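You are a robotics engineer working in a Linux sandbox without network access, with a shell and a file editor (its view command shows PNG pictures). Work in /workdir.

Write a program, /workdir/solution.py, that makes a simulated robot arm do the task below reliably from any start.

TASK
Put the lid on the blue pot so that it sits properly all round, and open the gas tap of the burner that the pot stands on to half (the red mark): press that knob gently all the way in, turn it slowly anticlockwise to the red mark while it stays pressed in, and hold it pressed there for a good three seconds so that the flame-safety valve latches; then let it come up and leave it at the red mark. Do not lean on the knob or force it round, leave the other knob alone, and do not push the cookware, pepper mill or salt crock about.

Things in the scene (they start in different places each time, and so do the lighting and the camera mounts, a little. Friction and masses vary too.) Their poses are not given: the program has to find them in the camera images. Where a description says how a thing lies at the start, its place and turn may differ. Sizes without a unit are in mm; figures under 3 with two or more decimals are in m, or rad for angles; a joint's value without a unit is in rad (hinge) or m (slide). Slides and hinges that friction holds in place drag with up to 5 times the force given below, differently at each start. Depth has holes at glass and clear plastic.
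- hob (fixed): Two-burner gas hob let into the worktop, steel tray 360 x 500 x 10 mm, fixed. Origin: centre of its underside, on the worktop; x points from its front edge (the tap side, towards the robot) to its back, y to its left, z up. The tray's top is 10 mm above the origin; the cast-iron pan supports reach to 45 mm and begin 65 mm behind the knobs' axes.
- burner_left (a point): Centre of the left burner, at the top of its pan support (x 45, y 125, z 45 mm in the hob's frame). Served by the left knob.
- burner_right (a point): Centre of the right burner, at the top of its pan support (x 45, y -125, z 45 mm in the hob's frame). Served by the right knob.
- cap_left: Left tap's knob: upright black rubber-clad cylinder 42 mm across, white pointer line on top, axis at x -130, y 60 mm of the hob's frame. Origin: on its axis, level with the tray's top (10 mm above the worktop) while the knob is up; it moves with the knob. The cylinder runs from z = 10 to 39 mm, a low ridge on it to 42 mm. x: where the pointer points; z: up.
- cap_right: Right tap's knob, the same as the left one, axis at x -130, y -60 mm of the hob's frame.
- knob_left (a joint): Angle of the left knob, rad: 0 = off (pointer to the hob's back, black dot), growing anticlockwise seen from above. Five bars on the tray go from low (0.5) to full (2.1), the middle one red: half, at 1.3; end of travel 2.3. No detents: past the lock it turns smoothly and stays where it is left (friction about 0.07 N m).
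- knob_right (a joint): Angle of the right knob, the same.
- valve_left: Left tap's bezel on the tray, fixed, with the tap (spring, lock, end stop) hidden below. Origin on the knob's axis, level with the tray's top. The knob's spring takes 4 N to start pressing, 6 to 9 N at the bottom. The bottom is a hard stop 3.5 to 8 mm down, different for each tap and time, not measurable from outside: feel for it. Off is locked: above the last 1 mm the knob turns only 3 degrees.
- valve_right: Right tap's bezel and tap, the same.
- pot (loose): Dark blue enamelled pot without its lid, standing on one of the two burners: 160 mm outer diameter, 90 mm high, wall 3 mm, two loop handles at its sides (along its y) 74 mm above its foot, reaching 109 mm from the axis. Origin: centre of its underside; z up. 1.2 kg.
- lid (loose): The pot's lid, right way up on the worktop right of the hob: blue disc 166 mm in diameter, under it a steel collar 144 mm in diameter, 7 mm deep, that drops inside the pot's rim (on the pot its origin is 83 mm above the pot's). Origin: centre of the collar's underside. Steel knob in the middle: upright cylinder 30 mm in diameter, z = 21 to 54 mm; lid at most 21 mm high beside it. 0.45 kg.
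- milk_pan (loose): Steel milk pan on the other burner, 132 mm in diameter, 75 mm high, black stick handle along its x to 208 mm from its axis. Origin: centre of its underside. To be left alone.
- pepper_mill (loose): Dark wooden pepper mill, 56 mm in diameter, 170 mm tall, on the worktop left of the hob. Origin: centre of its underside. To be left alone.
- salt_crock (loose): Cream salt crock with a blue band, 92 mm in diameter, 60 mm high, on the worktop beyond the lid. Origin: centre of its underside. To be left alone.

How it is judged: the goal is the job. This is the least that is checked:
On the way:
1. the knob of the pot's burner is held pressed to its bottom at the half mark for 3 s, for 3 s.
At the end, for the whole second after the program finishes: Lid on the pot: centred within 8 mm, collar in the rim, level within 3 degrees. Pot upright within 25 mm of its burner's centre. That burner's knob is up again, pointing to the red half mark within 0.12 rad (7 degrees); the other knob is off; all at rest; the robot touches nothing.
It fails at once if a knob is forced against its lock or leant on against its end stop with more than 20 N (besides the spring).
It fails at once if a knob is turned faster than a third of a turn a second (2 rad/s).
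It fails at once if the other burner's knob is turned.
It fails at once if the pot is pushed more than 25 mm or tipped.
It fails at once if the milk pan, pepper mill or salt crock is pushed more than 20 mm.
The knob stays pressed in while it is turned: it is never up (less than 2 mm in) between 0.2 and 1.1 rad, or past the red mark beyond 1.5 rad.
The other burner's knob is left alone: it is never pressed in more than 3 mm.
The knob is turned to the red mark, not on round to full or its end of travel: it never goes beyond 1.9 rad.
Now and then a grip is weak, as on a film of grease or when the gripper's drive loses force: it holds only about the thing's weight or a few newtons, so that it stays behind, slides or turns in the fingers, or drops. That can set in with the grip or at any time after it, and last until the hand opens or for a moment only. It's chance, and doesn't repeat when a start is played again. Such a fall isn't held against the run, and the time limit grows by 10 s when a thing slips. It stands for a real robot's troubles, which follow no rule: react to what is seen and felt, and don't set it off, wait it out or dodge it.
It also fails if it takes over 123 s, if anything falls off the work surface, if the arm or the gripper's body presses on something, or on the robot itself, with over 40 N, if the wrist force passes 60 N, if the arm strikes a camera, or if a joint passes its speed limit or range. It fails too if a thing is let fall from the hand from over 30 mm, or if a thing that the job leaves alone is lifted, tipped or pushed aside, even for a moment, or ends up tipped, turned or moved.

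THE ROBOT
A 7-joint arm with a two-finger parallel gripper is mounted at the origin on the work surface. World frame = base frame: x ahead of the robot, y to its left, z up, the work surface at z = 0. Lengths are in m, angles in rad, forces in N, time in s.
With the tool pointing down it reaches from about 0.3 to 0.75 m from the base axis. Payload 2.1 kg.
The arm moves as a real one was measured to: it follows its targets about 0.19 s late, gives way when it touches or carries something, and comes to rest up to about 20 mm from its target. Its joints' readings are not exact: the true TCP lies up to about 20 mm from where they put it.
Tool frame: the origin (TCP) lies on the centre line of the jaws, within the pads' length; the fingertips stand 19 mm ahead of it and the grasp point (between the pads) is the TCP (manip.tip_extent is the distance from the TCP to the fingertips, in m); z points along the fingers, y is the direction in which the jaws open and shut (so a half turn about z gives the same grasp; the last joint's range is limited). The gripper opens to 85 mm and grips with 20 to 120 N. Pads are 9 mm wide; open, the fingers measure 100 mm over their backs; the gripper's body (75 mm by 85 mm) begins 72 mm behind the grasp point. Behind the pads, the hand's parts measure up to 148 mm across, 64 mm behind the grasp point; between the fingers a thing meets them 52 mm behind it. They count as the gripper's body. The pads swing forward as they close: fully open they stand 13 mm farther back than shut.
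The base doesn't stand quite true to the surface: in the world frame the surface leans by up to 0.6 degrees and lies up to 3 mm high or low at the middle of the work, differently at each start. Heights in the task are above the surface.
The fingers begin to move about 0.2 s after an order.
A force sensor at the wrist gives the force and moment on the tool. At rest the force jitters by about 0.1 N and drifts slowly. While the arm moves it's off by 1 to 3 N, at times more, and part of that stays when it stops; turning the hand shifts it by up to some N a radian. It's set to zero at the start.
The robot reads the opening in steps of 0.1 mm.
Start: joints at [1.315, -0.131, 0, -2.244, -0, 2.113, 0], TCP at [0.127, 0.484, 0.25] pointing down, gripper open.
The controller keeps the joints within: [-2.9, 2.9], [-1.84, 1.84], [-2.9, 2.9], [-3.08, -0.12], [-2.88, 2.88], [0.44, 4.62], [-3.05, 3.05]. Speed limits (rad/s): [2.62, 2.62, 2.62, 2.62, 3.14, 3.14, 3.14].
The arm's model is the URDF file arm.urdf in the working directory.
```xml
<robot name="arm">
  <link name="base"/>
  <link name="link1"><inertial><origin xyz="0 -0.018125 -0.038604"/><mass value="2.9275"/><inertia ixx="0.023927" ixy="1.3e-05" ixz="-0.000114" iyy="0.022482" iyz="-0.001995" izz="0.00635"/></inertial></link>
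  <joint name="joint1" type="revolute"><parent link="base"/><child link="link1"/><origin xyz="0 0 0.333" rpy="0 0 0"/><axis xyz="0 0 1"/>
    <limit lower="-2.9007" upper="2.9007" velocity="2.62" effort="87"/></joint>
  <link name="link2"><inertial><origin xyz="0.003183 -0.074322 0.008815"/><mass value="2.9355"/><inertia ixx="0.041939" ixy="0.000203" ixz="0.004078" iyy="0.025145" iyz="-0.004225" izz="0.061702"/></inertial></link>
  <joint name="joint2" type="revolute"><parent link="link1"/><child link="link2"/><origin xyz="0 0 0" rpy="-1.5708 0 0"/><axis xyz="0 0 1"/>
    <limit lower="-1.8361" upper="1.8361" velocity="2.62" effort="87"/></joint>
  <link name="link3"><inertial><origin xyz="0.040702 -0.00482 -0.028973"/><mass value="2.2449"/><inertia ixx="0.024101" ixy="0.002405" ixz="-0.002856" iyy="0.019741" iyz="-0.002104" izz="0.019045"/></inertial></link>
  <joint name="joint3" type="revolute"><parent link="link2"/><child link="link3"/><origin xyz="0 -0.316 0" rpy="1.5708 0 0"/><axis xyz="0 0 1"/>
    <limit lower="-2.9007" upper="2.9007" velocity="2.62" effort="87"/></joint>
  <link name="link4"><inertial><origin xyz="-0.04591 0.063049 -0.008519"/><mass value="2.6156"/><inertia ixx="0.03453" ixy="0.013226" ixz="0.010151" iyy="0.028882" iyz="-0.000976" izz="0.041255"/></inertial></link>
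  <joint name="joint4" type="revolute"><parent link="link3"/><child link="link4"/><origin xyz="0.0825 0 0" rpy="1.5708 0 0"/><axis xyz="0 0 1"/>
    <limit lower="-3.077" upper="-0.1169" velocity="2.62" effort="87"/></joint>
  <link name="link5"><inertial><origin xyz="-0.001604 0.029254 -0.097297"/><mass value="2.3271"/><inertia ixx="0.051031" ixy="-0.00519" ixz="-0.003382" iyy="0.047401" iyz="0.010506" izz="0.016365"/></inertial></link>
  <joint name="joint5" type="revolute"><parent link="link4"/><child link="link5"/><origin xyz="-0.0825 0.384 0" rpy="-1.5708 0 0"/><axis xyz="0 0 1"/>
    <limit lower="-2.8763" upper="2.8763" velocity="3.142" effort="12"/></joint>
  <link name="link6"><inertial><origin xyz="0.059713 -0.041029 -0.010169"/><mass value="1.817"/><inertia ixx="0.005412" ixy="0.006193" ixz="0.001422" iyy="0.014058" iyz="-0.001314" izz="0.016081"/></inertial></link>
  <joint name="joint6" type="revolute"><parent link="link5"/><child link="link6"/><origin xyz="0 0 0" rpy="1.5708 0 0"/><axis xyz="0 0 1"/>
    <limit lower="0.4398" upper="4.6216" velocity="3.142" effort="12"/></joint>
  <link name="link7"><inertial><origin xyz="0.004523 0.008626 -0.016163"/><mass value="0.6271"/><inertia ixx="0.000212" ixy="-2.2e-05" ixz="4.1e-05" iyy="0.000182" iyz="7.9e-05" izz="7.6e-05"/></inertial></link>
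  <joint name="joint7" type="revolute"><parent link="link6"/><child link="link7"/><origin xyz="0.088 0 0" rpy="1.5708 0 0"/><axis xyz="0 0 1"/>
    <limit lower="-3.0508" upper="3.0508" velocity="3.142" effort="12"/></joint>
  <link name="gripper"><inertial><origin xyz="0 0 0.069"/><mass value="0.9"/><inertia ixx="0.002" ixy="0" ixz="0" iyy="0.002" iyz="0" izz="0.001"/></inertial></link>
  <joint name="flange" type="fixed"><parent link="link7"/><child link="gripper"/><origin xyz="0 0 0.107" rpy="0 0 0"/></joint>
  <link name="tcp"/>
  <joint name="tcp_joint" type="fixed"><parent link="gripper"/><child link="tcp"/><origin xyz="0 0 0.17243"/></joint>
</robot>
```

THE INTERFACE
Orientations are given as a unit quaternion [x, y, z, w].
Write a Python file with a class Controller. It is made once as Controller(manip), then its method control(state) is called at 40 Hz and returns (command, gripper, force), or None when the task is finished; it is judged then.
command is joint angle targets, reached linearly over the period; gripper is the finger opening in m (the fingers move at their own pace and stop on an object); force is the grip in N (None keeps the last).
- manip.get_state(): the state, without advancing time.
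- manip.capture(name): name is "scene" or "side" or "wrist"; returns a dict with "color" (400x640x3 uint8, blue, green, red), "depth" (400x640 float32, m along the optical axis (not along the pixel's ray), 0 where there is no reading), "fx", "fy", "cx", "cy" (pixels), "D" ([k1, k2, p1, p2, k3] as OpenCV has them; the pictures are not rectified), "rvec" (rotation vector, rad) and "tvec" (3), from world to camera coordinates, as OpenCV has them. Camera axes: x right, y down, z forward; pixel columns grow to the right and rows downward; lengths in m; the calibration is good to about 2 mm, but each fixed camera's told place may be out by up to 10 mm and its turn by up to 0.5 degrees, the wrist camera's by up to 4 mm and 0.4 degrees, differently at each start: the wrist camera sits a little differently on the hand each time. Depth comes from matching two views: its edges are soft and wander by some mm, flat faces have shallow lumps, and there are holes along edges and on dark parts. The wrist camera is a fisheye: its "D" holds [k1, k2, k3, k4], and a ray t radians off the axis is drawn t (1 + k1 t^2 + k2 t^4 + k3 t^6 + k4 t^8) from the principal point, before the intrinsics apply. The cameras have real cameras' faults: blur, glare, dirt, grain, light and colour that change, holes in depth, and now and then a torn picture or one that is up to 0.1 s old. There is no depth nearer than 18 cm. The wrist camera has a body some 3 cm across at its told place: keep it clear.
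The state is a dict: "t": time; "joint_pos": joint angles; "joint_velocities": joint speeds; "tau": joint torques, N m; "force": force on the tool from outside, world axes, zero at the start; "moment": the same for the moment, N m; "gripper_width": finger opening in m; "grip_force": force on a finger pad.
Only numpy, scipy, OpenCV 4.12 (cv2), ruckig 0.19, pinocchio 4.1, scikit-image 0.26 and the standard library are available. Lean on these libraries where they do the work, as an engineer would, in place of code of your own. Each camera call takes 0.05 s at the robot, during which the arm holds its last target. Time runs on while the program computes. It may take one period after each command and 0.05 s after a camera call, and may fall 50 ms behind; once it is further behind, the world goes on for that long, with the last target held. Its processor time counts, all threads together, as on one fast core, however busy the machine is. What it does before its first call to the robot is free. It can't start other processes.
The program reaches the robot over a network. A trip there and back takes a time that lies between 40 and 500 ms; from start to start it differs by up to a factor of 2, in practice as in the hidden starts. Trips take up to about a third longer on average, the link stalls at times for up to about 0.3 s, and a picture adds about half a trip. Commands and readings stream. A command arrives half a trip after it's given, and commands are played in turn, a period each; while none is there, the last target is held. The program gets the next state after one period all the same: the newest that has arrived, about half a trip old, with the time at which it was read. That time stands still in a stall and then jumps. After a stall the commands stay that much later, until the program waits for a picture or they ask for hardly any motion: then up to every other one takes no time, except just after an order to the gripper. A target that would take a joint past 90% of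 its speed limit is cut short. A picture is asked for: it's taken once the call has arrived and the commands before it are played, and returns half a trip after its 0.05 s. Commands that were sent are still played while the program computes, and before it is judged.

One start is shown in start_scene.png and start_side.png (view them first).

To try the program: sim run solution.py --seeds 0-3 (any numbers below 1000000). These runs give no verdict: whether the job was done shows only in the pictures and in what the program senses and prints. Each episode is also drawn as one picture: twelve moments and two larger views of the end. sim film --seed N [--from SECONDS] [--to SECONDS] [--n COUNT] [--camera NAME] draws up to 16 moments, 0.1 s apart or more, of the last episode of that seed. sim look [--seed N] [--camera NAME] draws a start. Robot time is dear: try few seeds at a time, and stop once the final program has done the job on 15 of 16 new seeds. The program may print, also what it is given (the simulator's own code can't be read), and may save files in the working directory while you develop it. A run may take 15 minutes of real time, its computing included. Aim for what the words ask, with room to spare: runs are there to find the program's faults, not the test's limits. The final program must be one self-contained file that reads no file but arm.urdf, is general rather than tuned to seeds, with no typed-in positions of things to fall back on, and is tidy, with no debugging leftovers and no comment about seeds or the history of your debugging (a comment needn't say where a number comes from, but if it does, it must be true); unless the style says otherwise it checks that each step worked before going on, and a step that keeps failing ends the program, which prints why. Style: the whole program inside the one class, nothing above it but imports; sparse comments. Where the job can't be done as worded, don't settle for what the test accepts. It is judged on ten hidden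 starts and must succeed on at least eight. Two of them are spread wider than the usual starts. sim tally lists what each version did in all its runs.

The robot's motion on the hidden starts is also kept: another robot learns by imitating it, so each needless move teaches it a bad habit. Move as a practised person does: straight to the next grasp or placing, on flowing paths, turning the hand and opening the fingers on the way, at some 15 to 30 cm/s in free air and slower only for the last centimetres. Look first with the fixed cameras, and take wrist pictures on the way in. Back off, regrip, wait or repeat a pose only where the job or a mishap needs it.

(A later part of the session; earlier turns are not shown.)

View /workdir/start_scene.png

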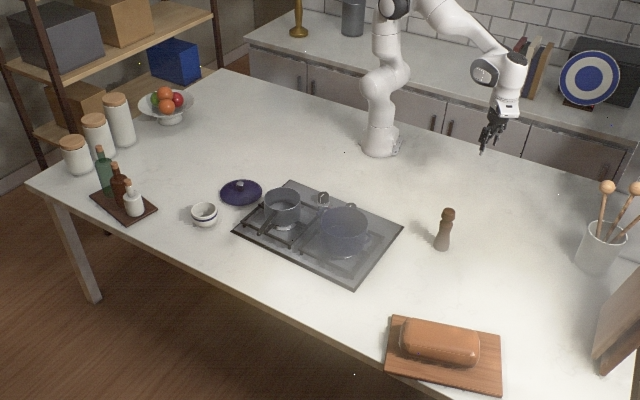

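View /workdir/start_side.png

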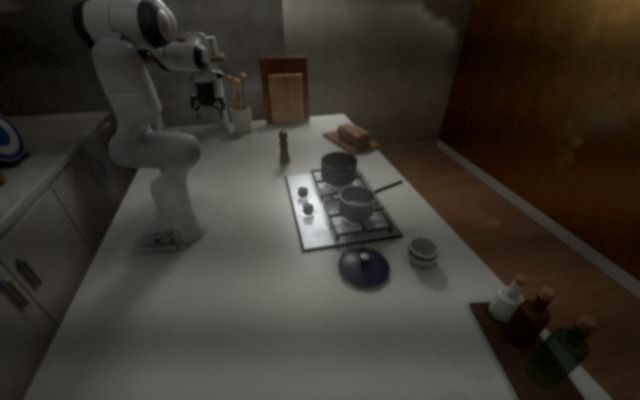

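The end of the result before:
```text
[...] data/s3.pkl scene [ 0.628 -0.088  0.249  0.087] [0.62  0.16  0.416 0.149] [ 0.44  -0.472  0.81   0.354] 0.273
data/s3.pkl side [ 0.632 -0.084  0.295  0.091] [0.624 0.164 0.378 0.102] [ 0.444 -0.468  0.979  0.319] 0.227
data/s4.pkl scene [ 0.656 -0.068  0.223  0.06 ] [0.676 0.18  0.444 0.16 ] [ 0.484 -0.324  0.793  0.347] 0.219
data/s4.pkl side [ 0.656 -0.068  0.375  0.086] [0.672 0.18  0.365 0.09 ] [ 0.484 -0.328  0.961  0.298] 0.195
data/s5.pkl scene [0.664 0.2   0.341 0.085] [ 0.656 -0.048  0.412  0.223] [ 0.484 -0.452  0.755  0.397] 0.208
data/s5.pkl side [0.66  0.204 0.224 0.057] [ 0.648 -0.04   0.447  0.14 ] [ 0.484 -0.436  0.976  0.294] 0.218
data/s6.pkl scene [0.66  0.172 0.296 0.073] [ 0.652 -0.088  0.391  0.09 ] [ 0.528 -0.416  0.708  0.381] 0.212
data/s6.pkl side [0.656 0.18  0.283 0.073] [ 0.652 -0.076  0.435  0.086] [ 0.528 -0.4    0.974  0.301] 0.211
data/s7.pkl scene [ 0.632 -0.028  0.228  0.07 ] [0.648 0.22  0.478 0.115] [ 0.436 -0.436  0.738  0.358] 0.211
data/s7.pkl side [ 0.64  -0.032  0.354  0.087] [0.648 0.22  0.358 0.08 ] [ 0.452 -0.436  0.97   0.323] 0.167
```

```bash
cd /workdir; cat > dev/ex1.py <<'E'
import numpy as np, cv2, pickle, time, pinocchio as pin
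class Controller:
    def __init__(s, manip):
        s.m=manip; s.M=pin.buildModelFromUrdf('arm.urdf'); s.D=s.M.createData(); s.F=s.M.getFrameId('tcp')
        s.log=[]; s.pics=[]; s.g=s.run(); s.w=.085
    def fk(s,q):
        pin.framesForwardKinematics(s.M,s.D,q); return s.D.oMf[s.F].copy()
    def ik(s,p,q):
        c,n=np.cos(p[3]),np.sin(p[3]); R=np.array([[c,n,0],[n,-c,0],[0,0,-1.]]); q=q.copy(); k=[0,1,3,4,5,6]
        for i in range(4):
            T=s.fk(q); e=np.r_[p[:3]-T.translation,pin.log3(R@T.rotation.T)]
            J=pin.computeFrameJacobian(s.M,s.D,q,s.F,pin.LOCAL_WORLD_ALIGNED)
            q[k]+=np.linalg.solve(J[:,k],e)
        return q
    def control(s,st):
        s.st=st
        try: next(s.g)
        except StopIteration:
            pickle.dump((s.log,s.pics),open('/workdir/data/last.pkl','wb')); return None
        s.log.append(dict(st,cmd=s.q.copy(),p=s.p.copy()))
        return s.q,s.w,40
    def move(s,p,v=.25):
        p=np.array(p,float);a=s.p.copy(); T=max(np.linalg.norm(p[:3]-a[:3])/v*1.3,abs(p[3]-a[3])/.8,.8); n=int(T*40)
        for i in range(1,n+1):
            u=i/n; s.p=a+(p-a)*(10*u**3-15*u**4+6*u**5); s.q=s.ik(s.p,s.q); yield
    def wait(s,T):
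        for i in range(int(T*40)): yield
    def pic(s,tag,n='wrist'):
        d=s.m.capture(n); d['tag']=tag; d['st']=s.m.get_state(); d['p']=s.p.copy(); s.pics.append(d); return d
    def run(s):
        s.q=s.st['joint_pos'].copy(); s.q[2]=0; T=s.fk(s.q); s.p=np.r_[T.translation,1.315]
        d=s.pic('side','side')
        R=cv2.Rodrigues(d['rvec'])[0]; v,u=np.mgrid[:400,:640]; z=d['depth']
        P=((np.stack([(u-d['cx'])/d['fx']*z,(v-d['cy'])/d['fy']*z,z],-1)-d['tvec'])@R)[z>0]
        S=.004;X0,Y0=.15,-.75;SH=(200,375)
        def grid(P,w=None):
            i=((P[:,:2]-[X0,Y0])/S).astype(int)
            return np.bincount(i[:,0]*SH[1]+i[:,1],w,SH[0]*SH[1]).reshape(SH).astype(np.float32)
        r=np.hypot(*np.mgrid[-30:31,-30:31])*S
        def band(a,b): k=((r>=a)&(r<b)).astype(np.float32); return k/k.sum()
        def f(g,k): return cv2.filter2D(g,-1,k,borderType=cv2.BORDER_CONSTANT)
        def peak(s): return (np.array(np.unravel_index(s.argmax(),s.shape))+.5)*S+[X0,Y0]
        P=P[(P[:,0]>.151)&(P[:,0]<.949)&(abs(P[:,1])<.749)&(P[:,2]>-.05)&(P[:,2]<.25)]
        t=P[abs(P[:,2])<.035][::5]
        for k in range(6):
            A=np.c_[t[:,:2],np.ones(len(t))];c=np.linalg.lstsq(A,t[:,2],rcond=None)[0]; e=t[:,2]-A@c; t=t[abs(e)<2*e.std()]
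        P[:,2]-=P[:,:2]@c[:2]+c[2];h=P[:,2]
        occ=lambda lo,hi: cv2.GaussianBlur(np.minimum(grid(P[(h>lo)&(h<hi)]),1),(0,0),.8)
        pot=peak(f(occ(.118,.15),band(.072,.085)-band(0,.06)))
        gx,gy=(np.mgrid[:SH[0],:SH[1]]+.5)*S+np.array([X0,Y0])[:,None,None]
        pan=peak(f(occ(.095,.13),band(.059,.071)-band(0,.048))*(abs(np.hypot(gx-pot[0],gy-pot[1])-.25)<.04))
        N=grid(P)
        def mean(G,a,b): k=band(a,b); return f(G,k)/(f(N,k)+.02)
        lid=peak(mean(grid(P,(h>.006)&(h<.026)),.035,.075)*mean(grid(P,h<.006),.092,.112)*np.clip(mean(grid(P,(h>.026)&(h<.062)),0,.018)*2,0,1))
        sg=np.sign(pot[1]-pan[1]); ey=(pot-pan)*sg; ey/=np.linalg.norm(ey); ex=np.array([ey[1],-ey[0]]); yaw=np.arctan2(ex[1],ex[0])
        kn=(pot+pan)/2-.175*ex+sg*.06*ey; print(pot,pan,lid,kn,yaw)
        dd=(pot-lid)/np.linalg.norm(pot-lid); ps=np.arctan2(dd[1],dd[0])-np.pi/2
        yield from s.move([.45,.1,.27,.4]); yield from s.move([*lid,.2,ps]); yield from s.wait(.6); s.pic('lid2')
        yield from s.move([*lid,.11,ps]); yield from s.wait(1.5); s.pic('lid')
        yield from s.move([*lid,.22,ps]); s.w=.03
        yield from s.move([*(pot-.1*dd),.22,ps]); yield from s.wait(.6); s.pic('pot_side')
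        s.w=.085
        yield from s.move([*pot,.22,ps]); yield from s.wait(1); s.pic('pot')
        yield from s.move([*kn,.22,yaw-.65]); yield from s.wait(.6); s.pic('knob2')
        yield from s.move([*kn,.11,yaw-.65]); yield from s.wait(.6); s.pic('knob')
        for i in range(8):
            yield from s.move(s.p+[.001,.001,-.001,0]) 
        yield from s.move(s.p+[0,0,0,1.3],.1); yield from s.wait(.6); s.pic('knob3')
E
for i in 0 4 5; do sim run dev/ex1.py --seeds $i-$i; mv data/last.pkl data/e$i.pkl; done
cat > dev/v3.py <<'E'
import pickle,cv2,numpy as np,sys
log,pics=pickle.load(open(sys.argv[1],'rb'))
rows=[]
for d in pics:
    if d['fx']>500 or d['fx']<400: continue
    if len(sys.argv)>2 and d['tag'] not in sys.argv[2:]: continue
    z=d['depth']; zc=cv2.applyColorMap(np.clip((z-.17)/.25*255,0,255).astype(np.uint8),cv2.COLORMAP_TURBO); zc[z==0]=0
    rows.append(np.hstack([d['color'],zc]))
cv2.imwrite('pics/v.png',np.vstack(rows))
E
python dev/v3.py data/e0.pkl lid pot_side pot knob knob3; ls pics; python -c "import matplotlib"
```

View /workdir/pics/v.png

```text
seed 0: ran (29.66 s, 0.28 s of it while the program computed)
  peaks (forces smoothed over 0.04 s; joint_speed as a share of its limit): {'wrist_N': 1.7, 'joint_speed': 0.47}
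  printed:
    [ 0.64  -0.084] [0.66  0.164] [ 0.464 -0.396] [ 0.47074326 -0.0057386 ] -0.08047101126546094
seed 0 drawn, picture: /workdir/pics/film_10_0.png
1 run
seed 4: ran (29.06 s, 0.38 s of it while the program computed)
  peaks (forces smoothed over 0.04 s; joint_speed as a share of its limit): {'wrist_N': 1.81, 'joint_speed': 0.47}
  printed:
    [ 0.656 -0.068] [0.672 0.184] [ 0.484 -0.32 ] [0.4855498  0.00920936] -0.06340695196683202
seed 4 drawn, picture: /workdir/pics/film_11_4.png
1 run
seed 5: ran (31.68 s, 0.48 s of it while the program computed)
  peaks (forces smoothed over 0.04 s; joint_speed as a share of its limit): {'wrist_N': 1.7, 'joint_speed': 0.49}
  printed:
    [0.656 0.204] [ 0.648 -0.04 ] [ 0.476 -0.428] [0.47906014 0.1477024 ] -0.032775144404075786
seed 5 drawn, picture: /workdir/pics/film_12_5.png
1 run
film_10_0.png
film_11_4.png
film_12_5.png
scene.png
side.png
top.png
v.png
w.png
Traceback (most recent call last):
  File "<string>", line 1, in <module>
    import matplotlib
ModuleNotFoundError: No module named 'matplotlib'
```

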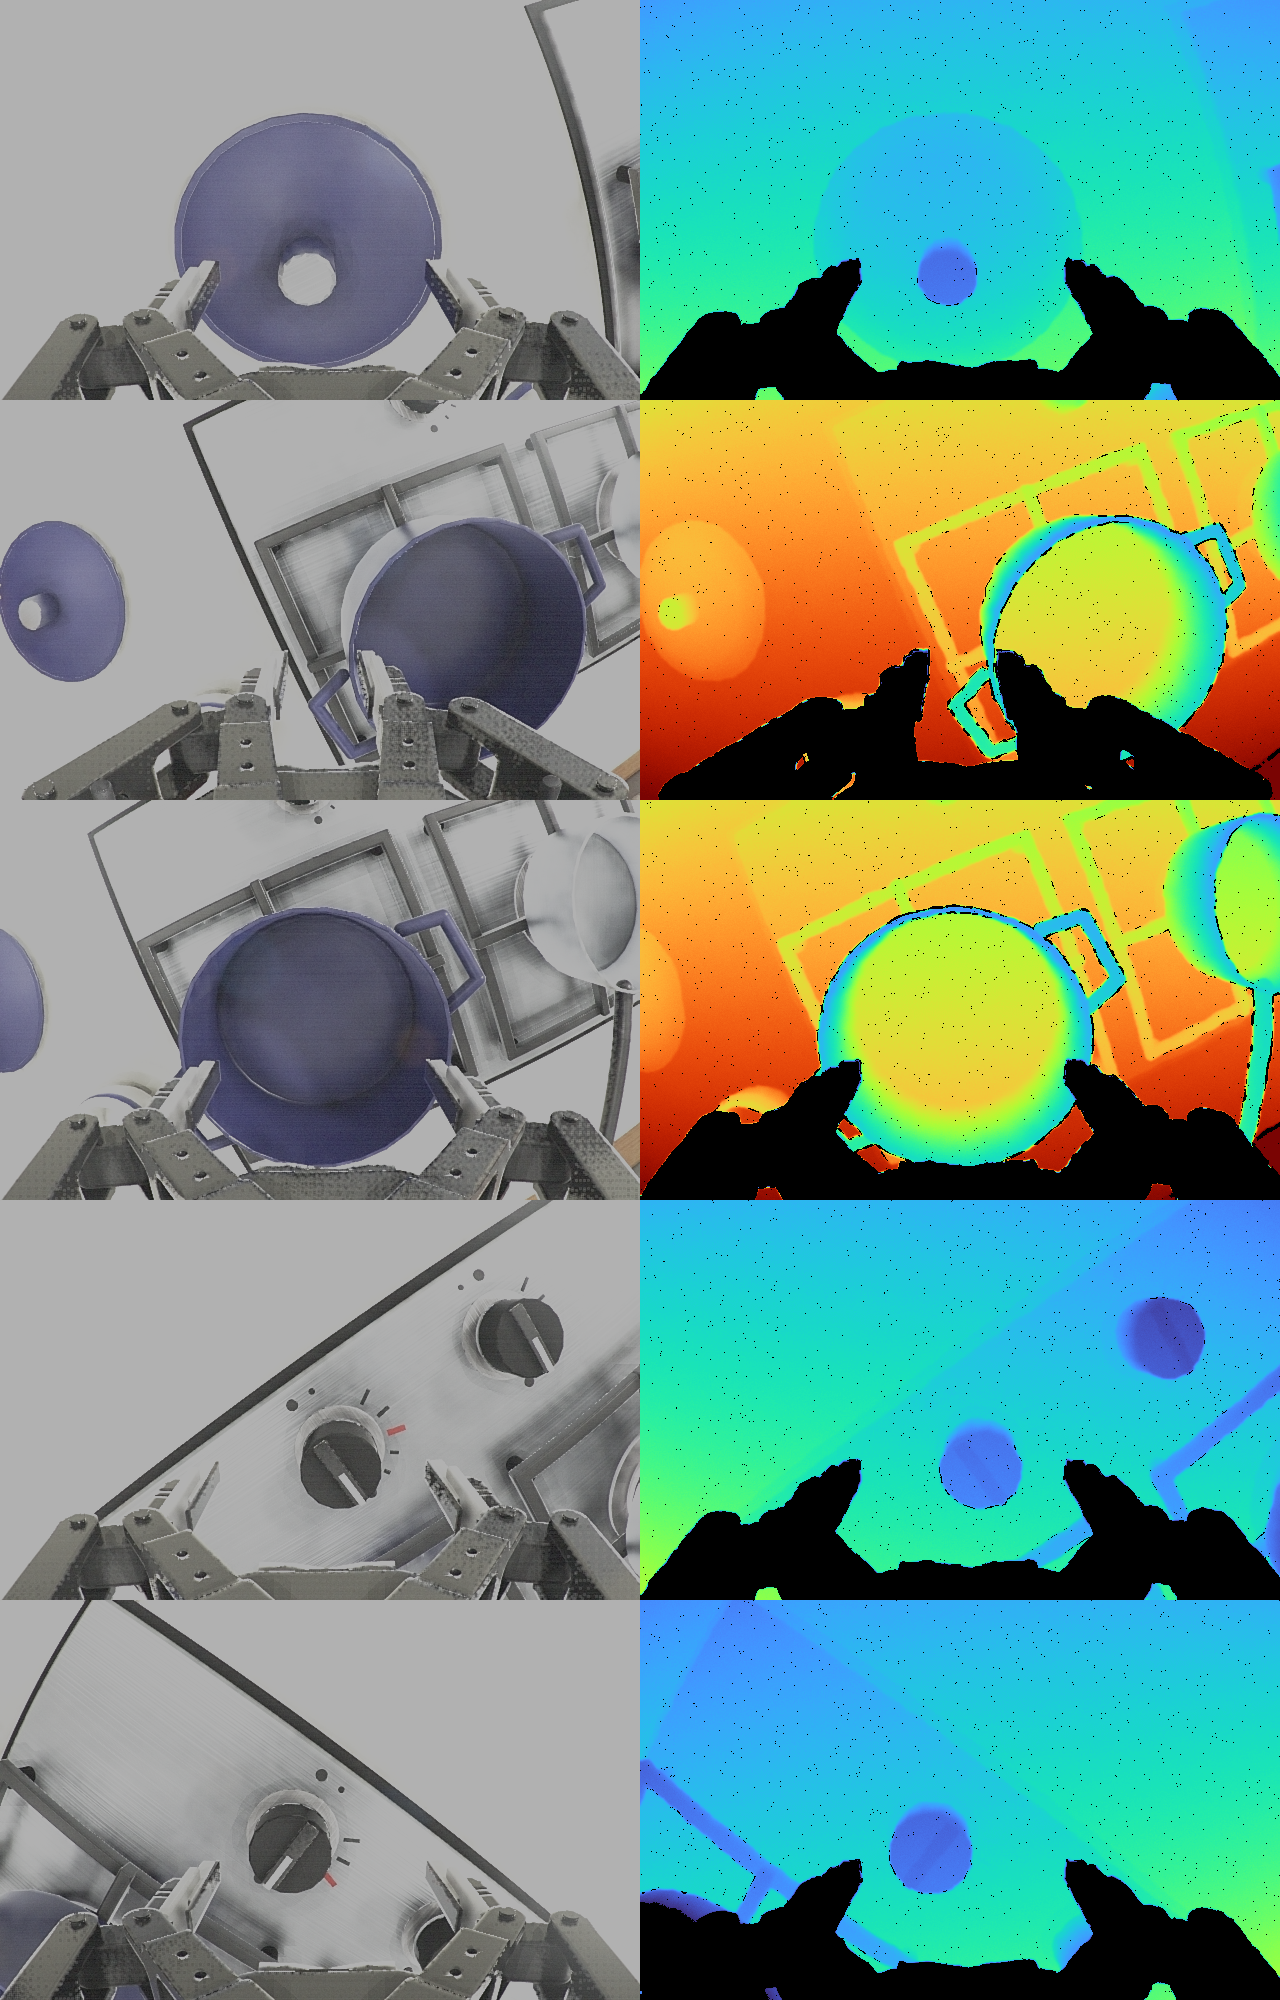

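```bash
cd /workdir; python dev/v3.py data/e4.pkl lid pot_side knob; cp pics/v.png pics/a.png; python dev/v3.py data/e5.pkl lid pot_side knob; python -c "
import cv2,numpy as np
cv2.imwrite('pics/v.png',np.vstack([cv2.imread('pics/a.png'),cv2.imread('pics/v.png')]))"
cat > dev/pl.py <<'E'
import cv2,numpy as np,pinocchio as pin
M=pin.buildModelFromUrdf('arm.urdf');D=M.createData();F=M.getFrameId('tcp')
def fk(q):
    pin.framesForwardKinematics(M,D,np.array(q));return D.oMf[F].homogeneous.copy()
COL=[(0,0,220),(0,150,0),(220,0,0),(0,150,200),(180,0,180),(160,160,0),(0,0,0)]
def plot(t,panels,fn='pics/p.png',W=1500,H=230):
    out=[]
    for name,Y in panels:
        Y=np.array(Y,float).reshape(len(t),-1); im=np.full((H,W,3),255,np.uint8); lo,hi=np.nanmin(Y),np.nanmax(Y)+1e-9
        X=60+(t-t[0])/(t[-1]-t[0])*(W-70)
        for s in range(int(np.ceil(t[0])),int(t[-1])+1):
            x=int(60+(s-t[0])/(t[-1]-t[0])*(W-70)); cv2.line(im,(x,0),(x,H),(225,)*3); cv2.putText(im,str(s),(x,H-2),0,.35,(0,0,0))
        st=10**np.floor(np.log10((hi-lo)/2)); st*=2 if (hi-lo)/st>10 else 1
        for v in np.arange(np.ceil(lo/st)*st,hi,st):
            y=int(H-12-(v-lo)/(hi-lo)*(H-24)); cv2.line(im,(55,y),(W,y),(225,)*3); cv2.putText(im,f'{v:.4g}' if abs(v)>1e-9 else '0',(2,y+4),0,.4,(0,0,0))
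        for k in range(Y.shape[1]):
            cv2.polylines(im,[np.c_[X,H-12-(Y[:,k]-lo)/(hi-lo)*(H-24)].astype(np.int32)],False,COL[k],1,cv2.LINE_AA)
        cv2.putText(im,name,(70,14),0,.5,(0,0,0)); im[-1]=0; out.append(im)
    cv2.imwrite(fn,np.vstack(out))
E
cat > dev/tr.py <<'E'
import pickle,sys;sys.path.insert(0,'dev');from pl import *
log,pics=pickle.load(open(sys.argv[1],'rb'))
g=lambda k:np.array([l[k] for l in log]); t=g('t')
P=np.array([fk(q)[:3,3] for q in g('joint_pos')])
plot(t,[('cmd',g('p')[:,:3]),('err mm',np.clip((P-g('p')[:,:3])*1e3,-25,25)),('q err mrad',np.clip((g('joint_pos')-g('cmd'))*1e3,-40,40)),('F',g('force')),('M',g('moment')),('w',g('gripper_width'))])
E
python dev/tr.py data/e0.pkl
```

View /workdir/pics/v.png

View /workdir/pics/p.png

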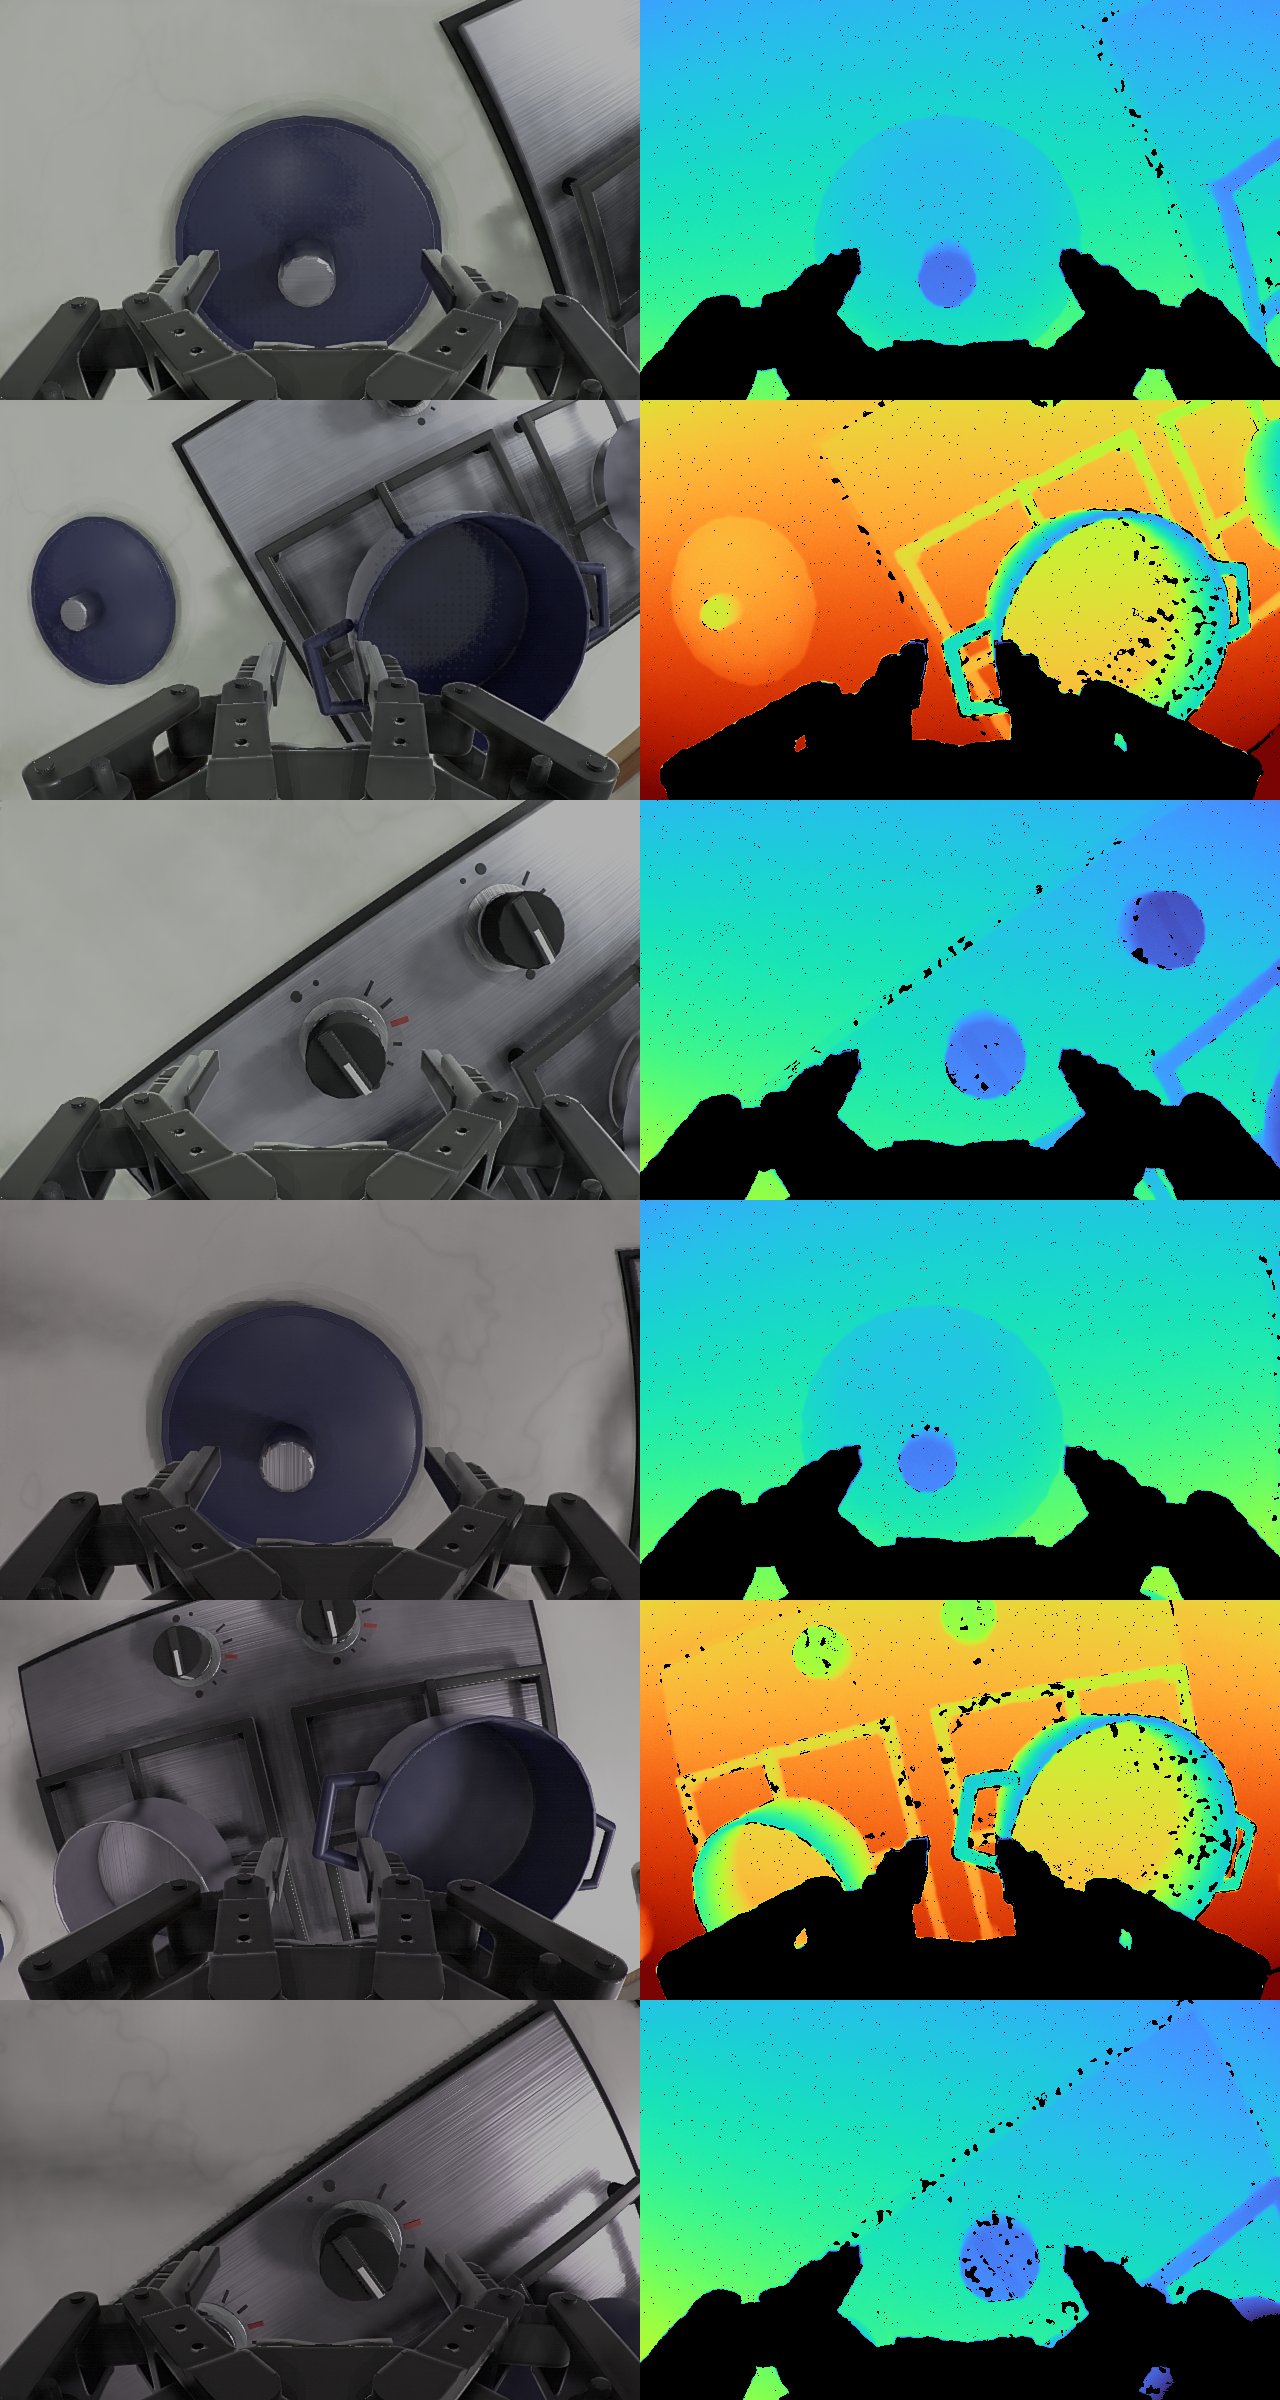

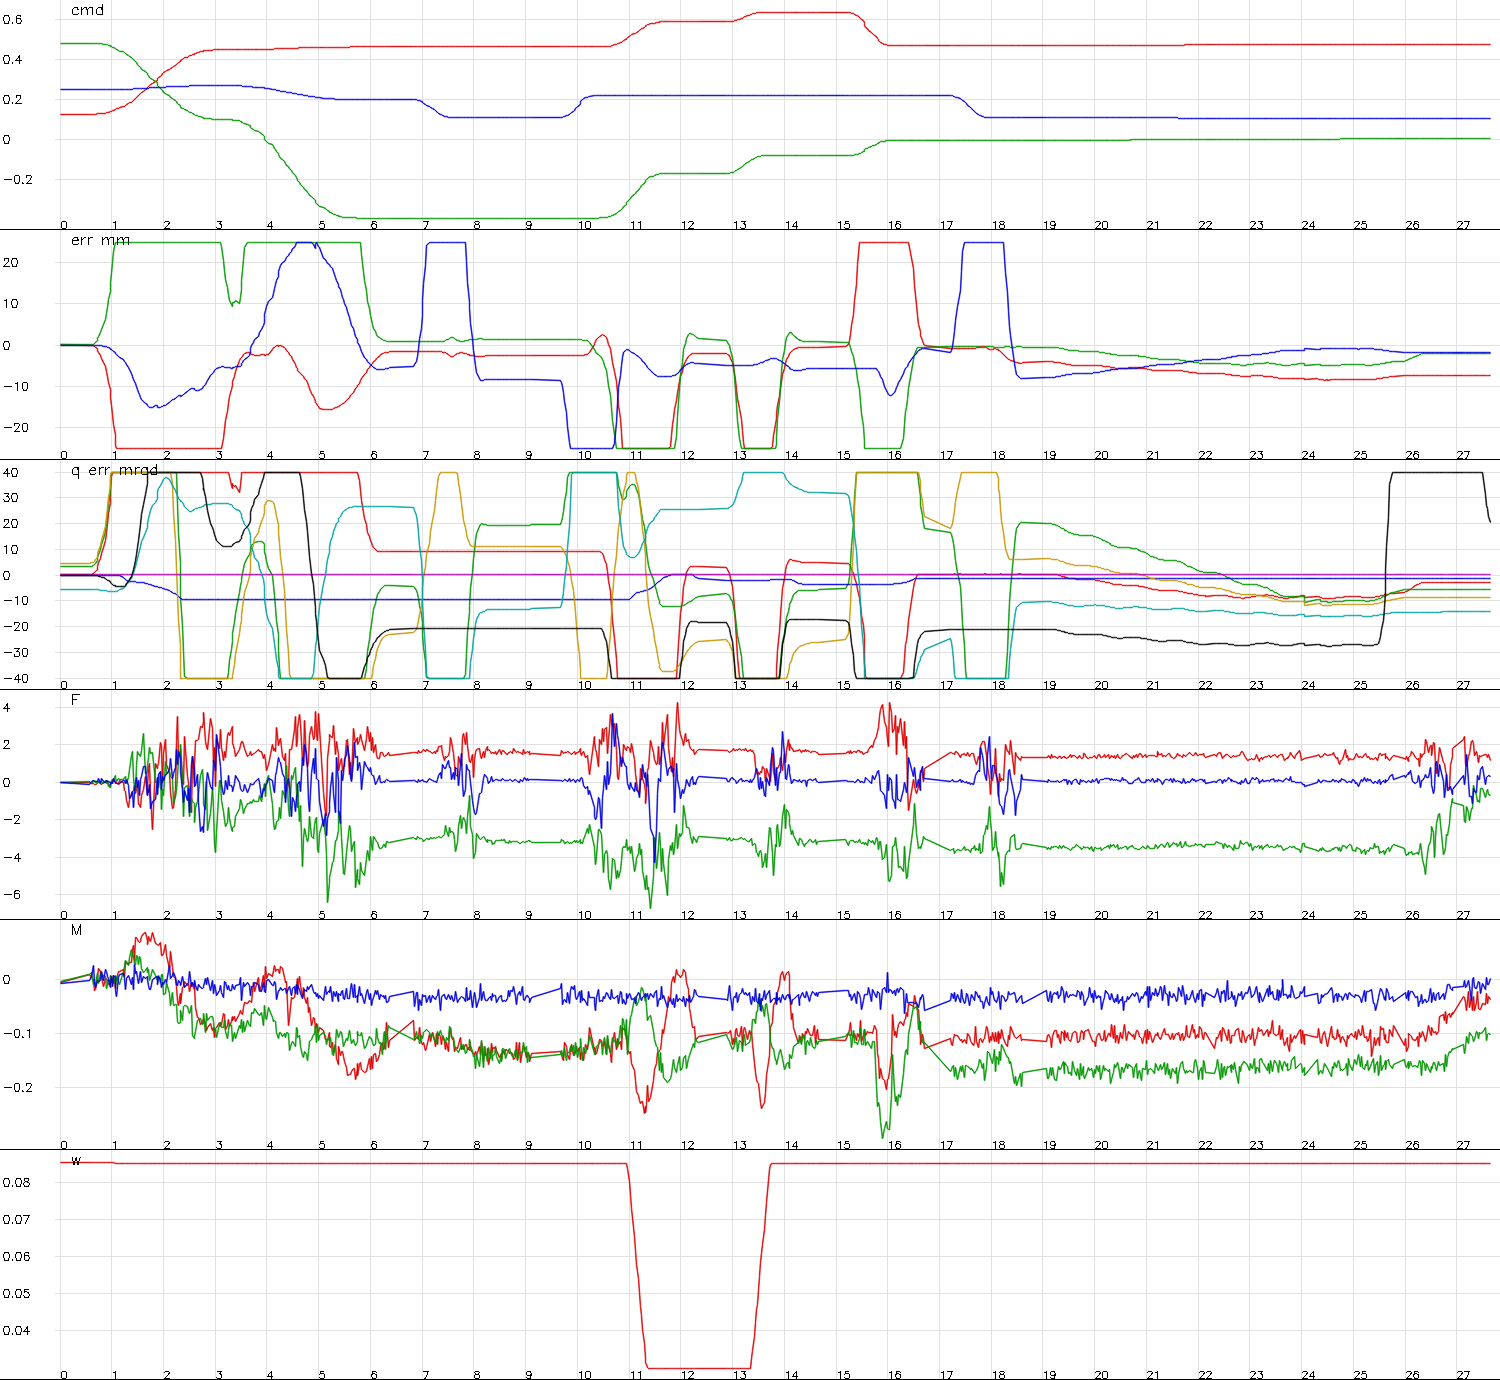

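```bash
cd /workdir; cat > dev/id.py <<'E'
import pickle,sys;sys.path.insert(0,'dev');from pl import *
from scipy.signal import savgol_filter
np.set_printoptions(precision=3,suppress=True,linewidth=150)
log,pics=pickle.load(open(sys.argv[1],'rb'))
g=lambda k:np.array([l[k] for l in log]); t=g('t');q=g('joint_pos');v=g('joint_velocities');tau=g('tau');c=g('cmd')
G=np.array([pin.computeGeneralizedGravity(M,D,x).copy() for x in q])
print(np.unique(np.round(np.diff(t),3),return_counts=True))
print([(d['tag'],d['st']['t']) for d in pics])
plot(t,[('tau-g %d'%j,np.c_[(tau-G)[:,j],v[:,j]*3]) for j in range(7)],H=190)
for d in pics[1:]:
    s=d['st'];x=s['joint_pos'];i=np.searchsorted(t,s['t'])-1;e=c[i]-x
    J=pin.computeFrameJacobian(M,D,x,M.getFrameId('gripper'),pin.LOCAL_WORLD_ALIGNED)
    K=J.T@np.diag([400,400,400,15,15,15])@J+np.diag([40,30,50,25,35,25,10])
    print(d['tag'],e*1e3,K@e,s['tau']-pin.computeGeneralizedGravity(M,D,x))
E
python dev/id.py data/e4.pkl;python dev/id.py data/e0.pkl
```

View /workdir/pics/p.png

```text
(array([0.   , 0.008, 0.017, 0.025, 0.033, 0.042, 0.05 , 0.058, 0.067, 0.075, 0.083, 0.092, 0.1  , 0.225, 0.475, 0.483, 0.517, 0.542, 0.55 , 0.708]), array([ 49,  34,  87, 669,  35,  19,  13,   4,   8,   5,   3,   3,   3,   1,   1,   1,   1,   2,   1,   1]))
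[('side', 0.4917), ('lid2', 6.575), ('lid', 9.3667), ('pot_side', 12.325), ('pot', 14.5917), ('knob2', 16.6083), ('knob', 18.45), ('knob3', 27.5333)]
lid2 [-7.74   2.416  9.096 14.465 -0.01  -4.144 21.509] [-0.456 -1.084  0.31   1.689  0.201  0.328  0.519] [-0.243 -0.904  0.48   1.571  0.15   0.255  0.431]
lid [ -7.74  -19.623   9.098 -10.492  -0.01   12.821  21.28 ] [-0.451 -2.807  0.33   1.275  0.252  0.889  0.518] [-0.237 -2.511  0.499  1.104  0.251  0.8    0.452]
pot_side [ -5.058   4.377   3.672  24.569  -0.01  -31.896  15.957] [-0.7   -1.06  -0.292  1.745  0.131 -0.657  0.421] [-0.614 -0.835 -0.181  1.625  0.173 -0.773  0.31 ]
pot [ -4.611   5.765   3.544  26.362  -0.008 -31.861  18.441] [-0.72  -1.099 -0.31   1.767  0.138 -0.656  0.481] [-0.559 -0.944 -0.164  1.716  0.161 -0.716  0.376]
knob2 [  0.927 -18.009   0.928 -18.815  -0.009  24.118  21.553] [-0.08  -1.455 -0.066 -0.041  0.179  0.889  0.511] [-0.025 -1.193 -0.072 -0.129  0.161  0.863  0.468]
knob [  0.926 -20.203   0.93   -6.646  -0.014  10.321  21.441] [-0.081 -2.548 -0.07   1.416  0.23   0.889  0.508] [-0.053 -2.28  -0.037  1.236  0.251  0.842  0.426]
knob3 [  2.938   5.687   0.931   8.983  -0.013  14.172 -12.271] [ 0.731 -0.564  0.662  1.433 -0.196  0.876 -0.365] [ 0.801 -0.335  0.709  1.341 -0.225  0.81  -0.441]
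(array([0.   , 0.008, 0.017, 0.025, 0.033, 0.042, 0.05 , 0.058, 0.067, 0.075, 0.083, 0.092, 0.175, 0.2  , 0.217, 0.25 , 0.458, 0.467, 0.5  , 0.525,
       0.55 , 0.558, 0.575]), array([ 70,  52,  66, 661,  36,  22,  16,  15,   9,   6,   1,   2,   1,   1,   1,   1,   1,   1,   1,   1,   1,   1,   1]))
[('side', 0.3167), ('lid2', 6.8167), ('lid', 9.6417), ('pot_side', 12.8583), ('pot', 15.1583), ('knob2', 17.1917), ('knob', 19.05), ('knob3', 28.1333)]
lid2 [ -8.983   4.247   9.471  22.687  -0.008 -26.453  20.92 ] [-0.651 -1.006  0.196  1.727  0.204 -0.461  0.52 ] [-0.755 -0.89   0.134  1.655  0.233 -0.512  0.47 ]
lid [ -8.983 -19.454   9.472 -11.049  -0.009  13.199  20.694] [-0.652 -2.939  0.213  1.322  0.256  0.899  0.52 ] [-0.84  -2.706  0.113  1.11   0.271  0.813  0.467]
pot_side [ -3.118   7.002   1.945  25.051  -0.009 -25.631  18.271] [-0.605 -0.814 -0.365  1.758  0.144 -0.428  0.475] [-0.85  -0.704 -0.475  1.6    0.206 -0.51   0.416]
pot [ -4.751   5.748   3.575  26.116  -0.007 -31.902  17.212] [-0.706 -1.038 -0.3    1.757  0.134 -0.657  0.451] [-0.889 -0.921 -0.398  1.636  0.106 -0.77   0.387]
knob2 [ -0.386 -16.631   1.517 -17.769  -0.009  24.212  21.114] [-0.213 -1.304 -0.115 -0.063  0.175  0.887  0.511] [-0.417 -1.189 -0.366 -0.242  0.172  0.828  0.46 ]
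knob [ -0.386 -20.072   1.518  -6.331  -0.013  10.344  21.015] [-0.212 -2.459 -0.121  1.396  0.236  0.889  0.508] [-0.373 -2.253 -0.305  1.199  0.245  0.755  0.397]
knob3 [  2.735   5.671   1.52    8.714  -0.013  14.356 -12.066] [ 0.738 -0.547  0.706  1.419 -0.202  0.877 -0.366] [ 0.539 -0.417  0.529  1.19  -0.184  0.82  -0.478]
```

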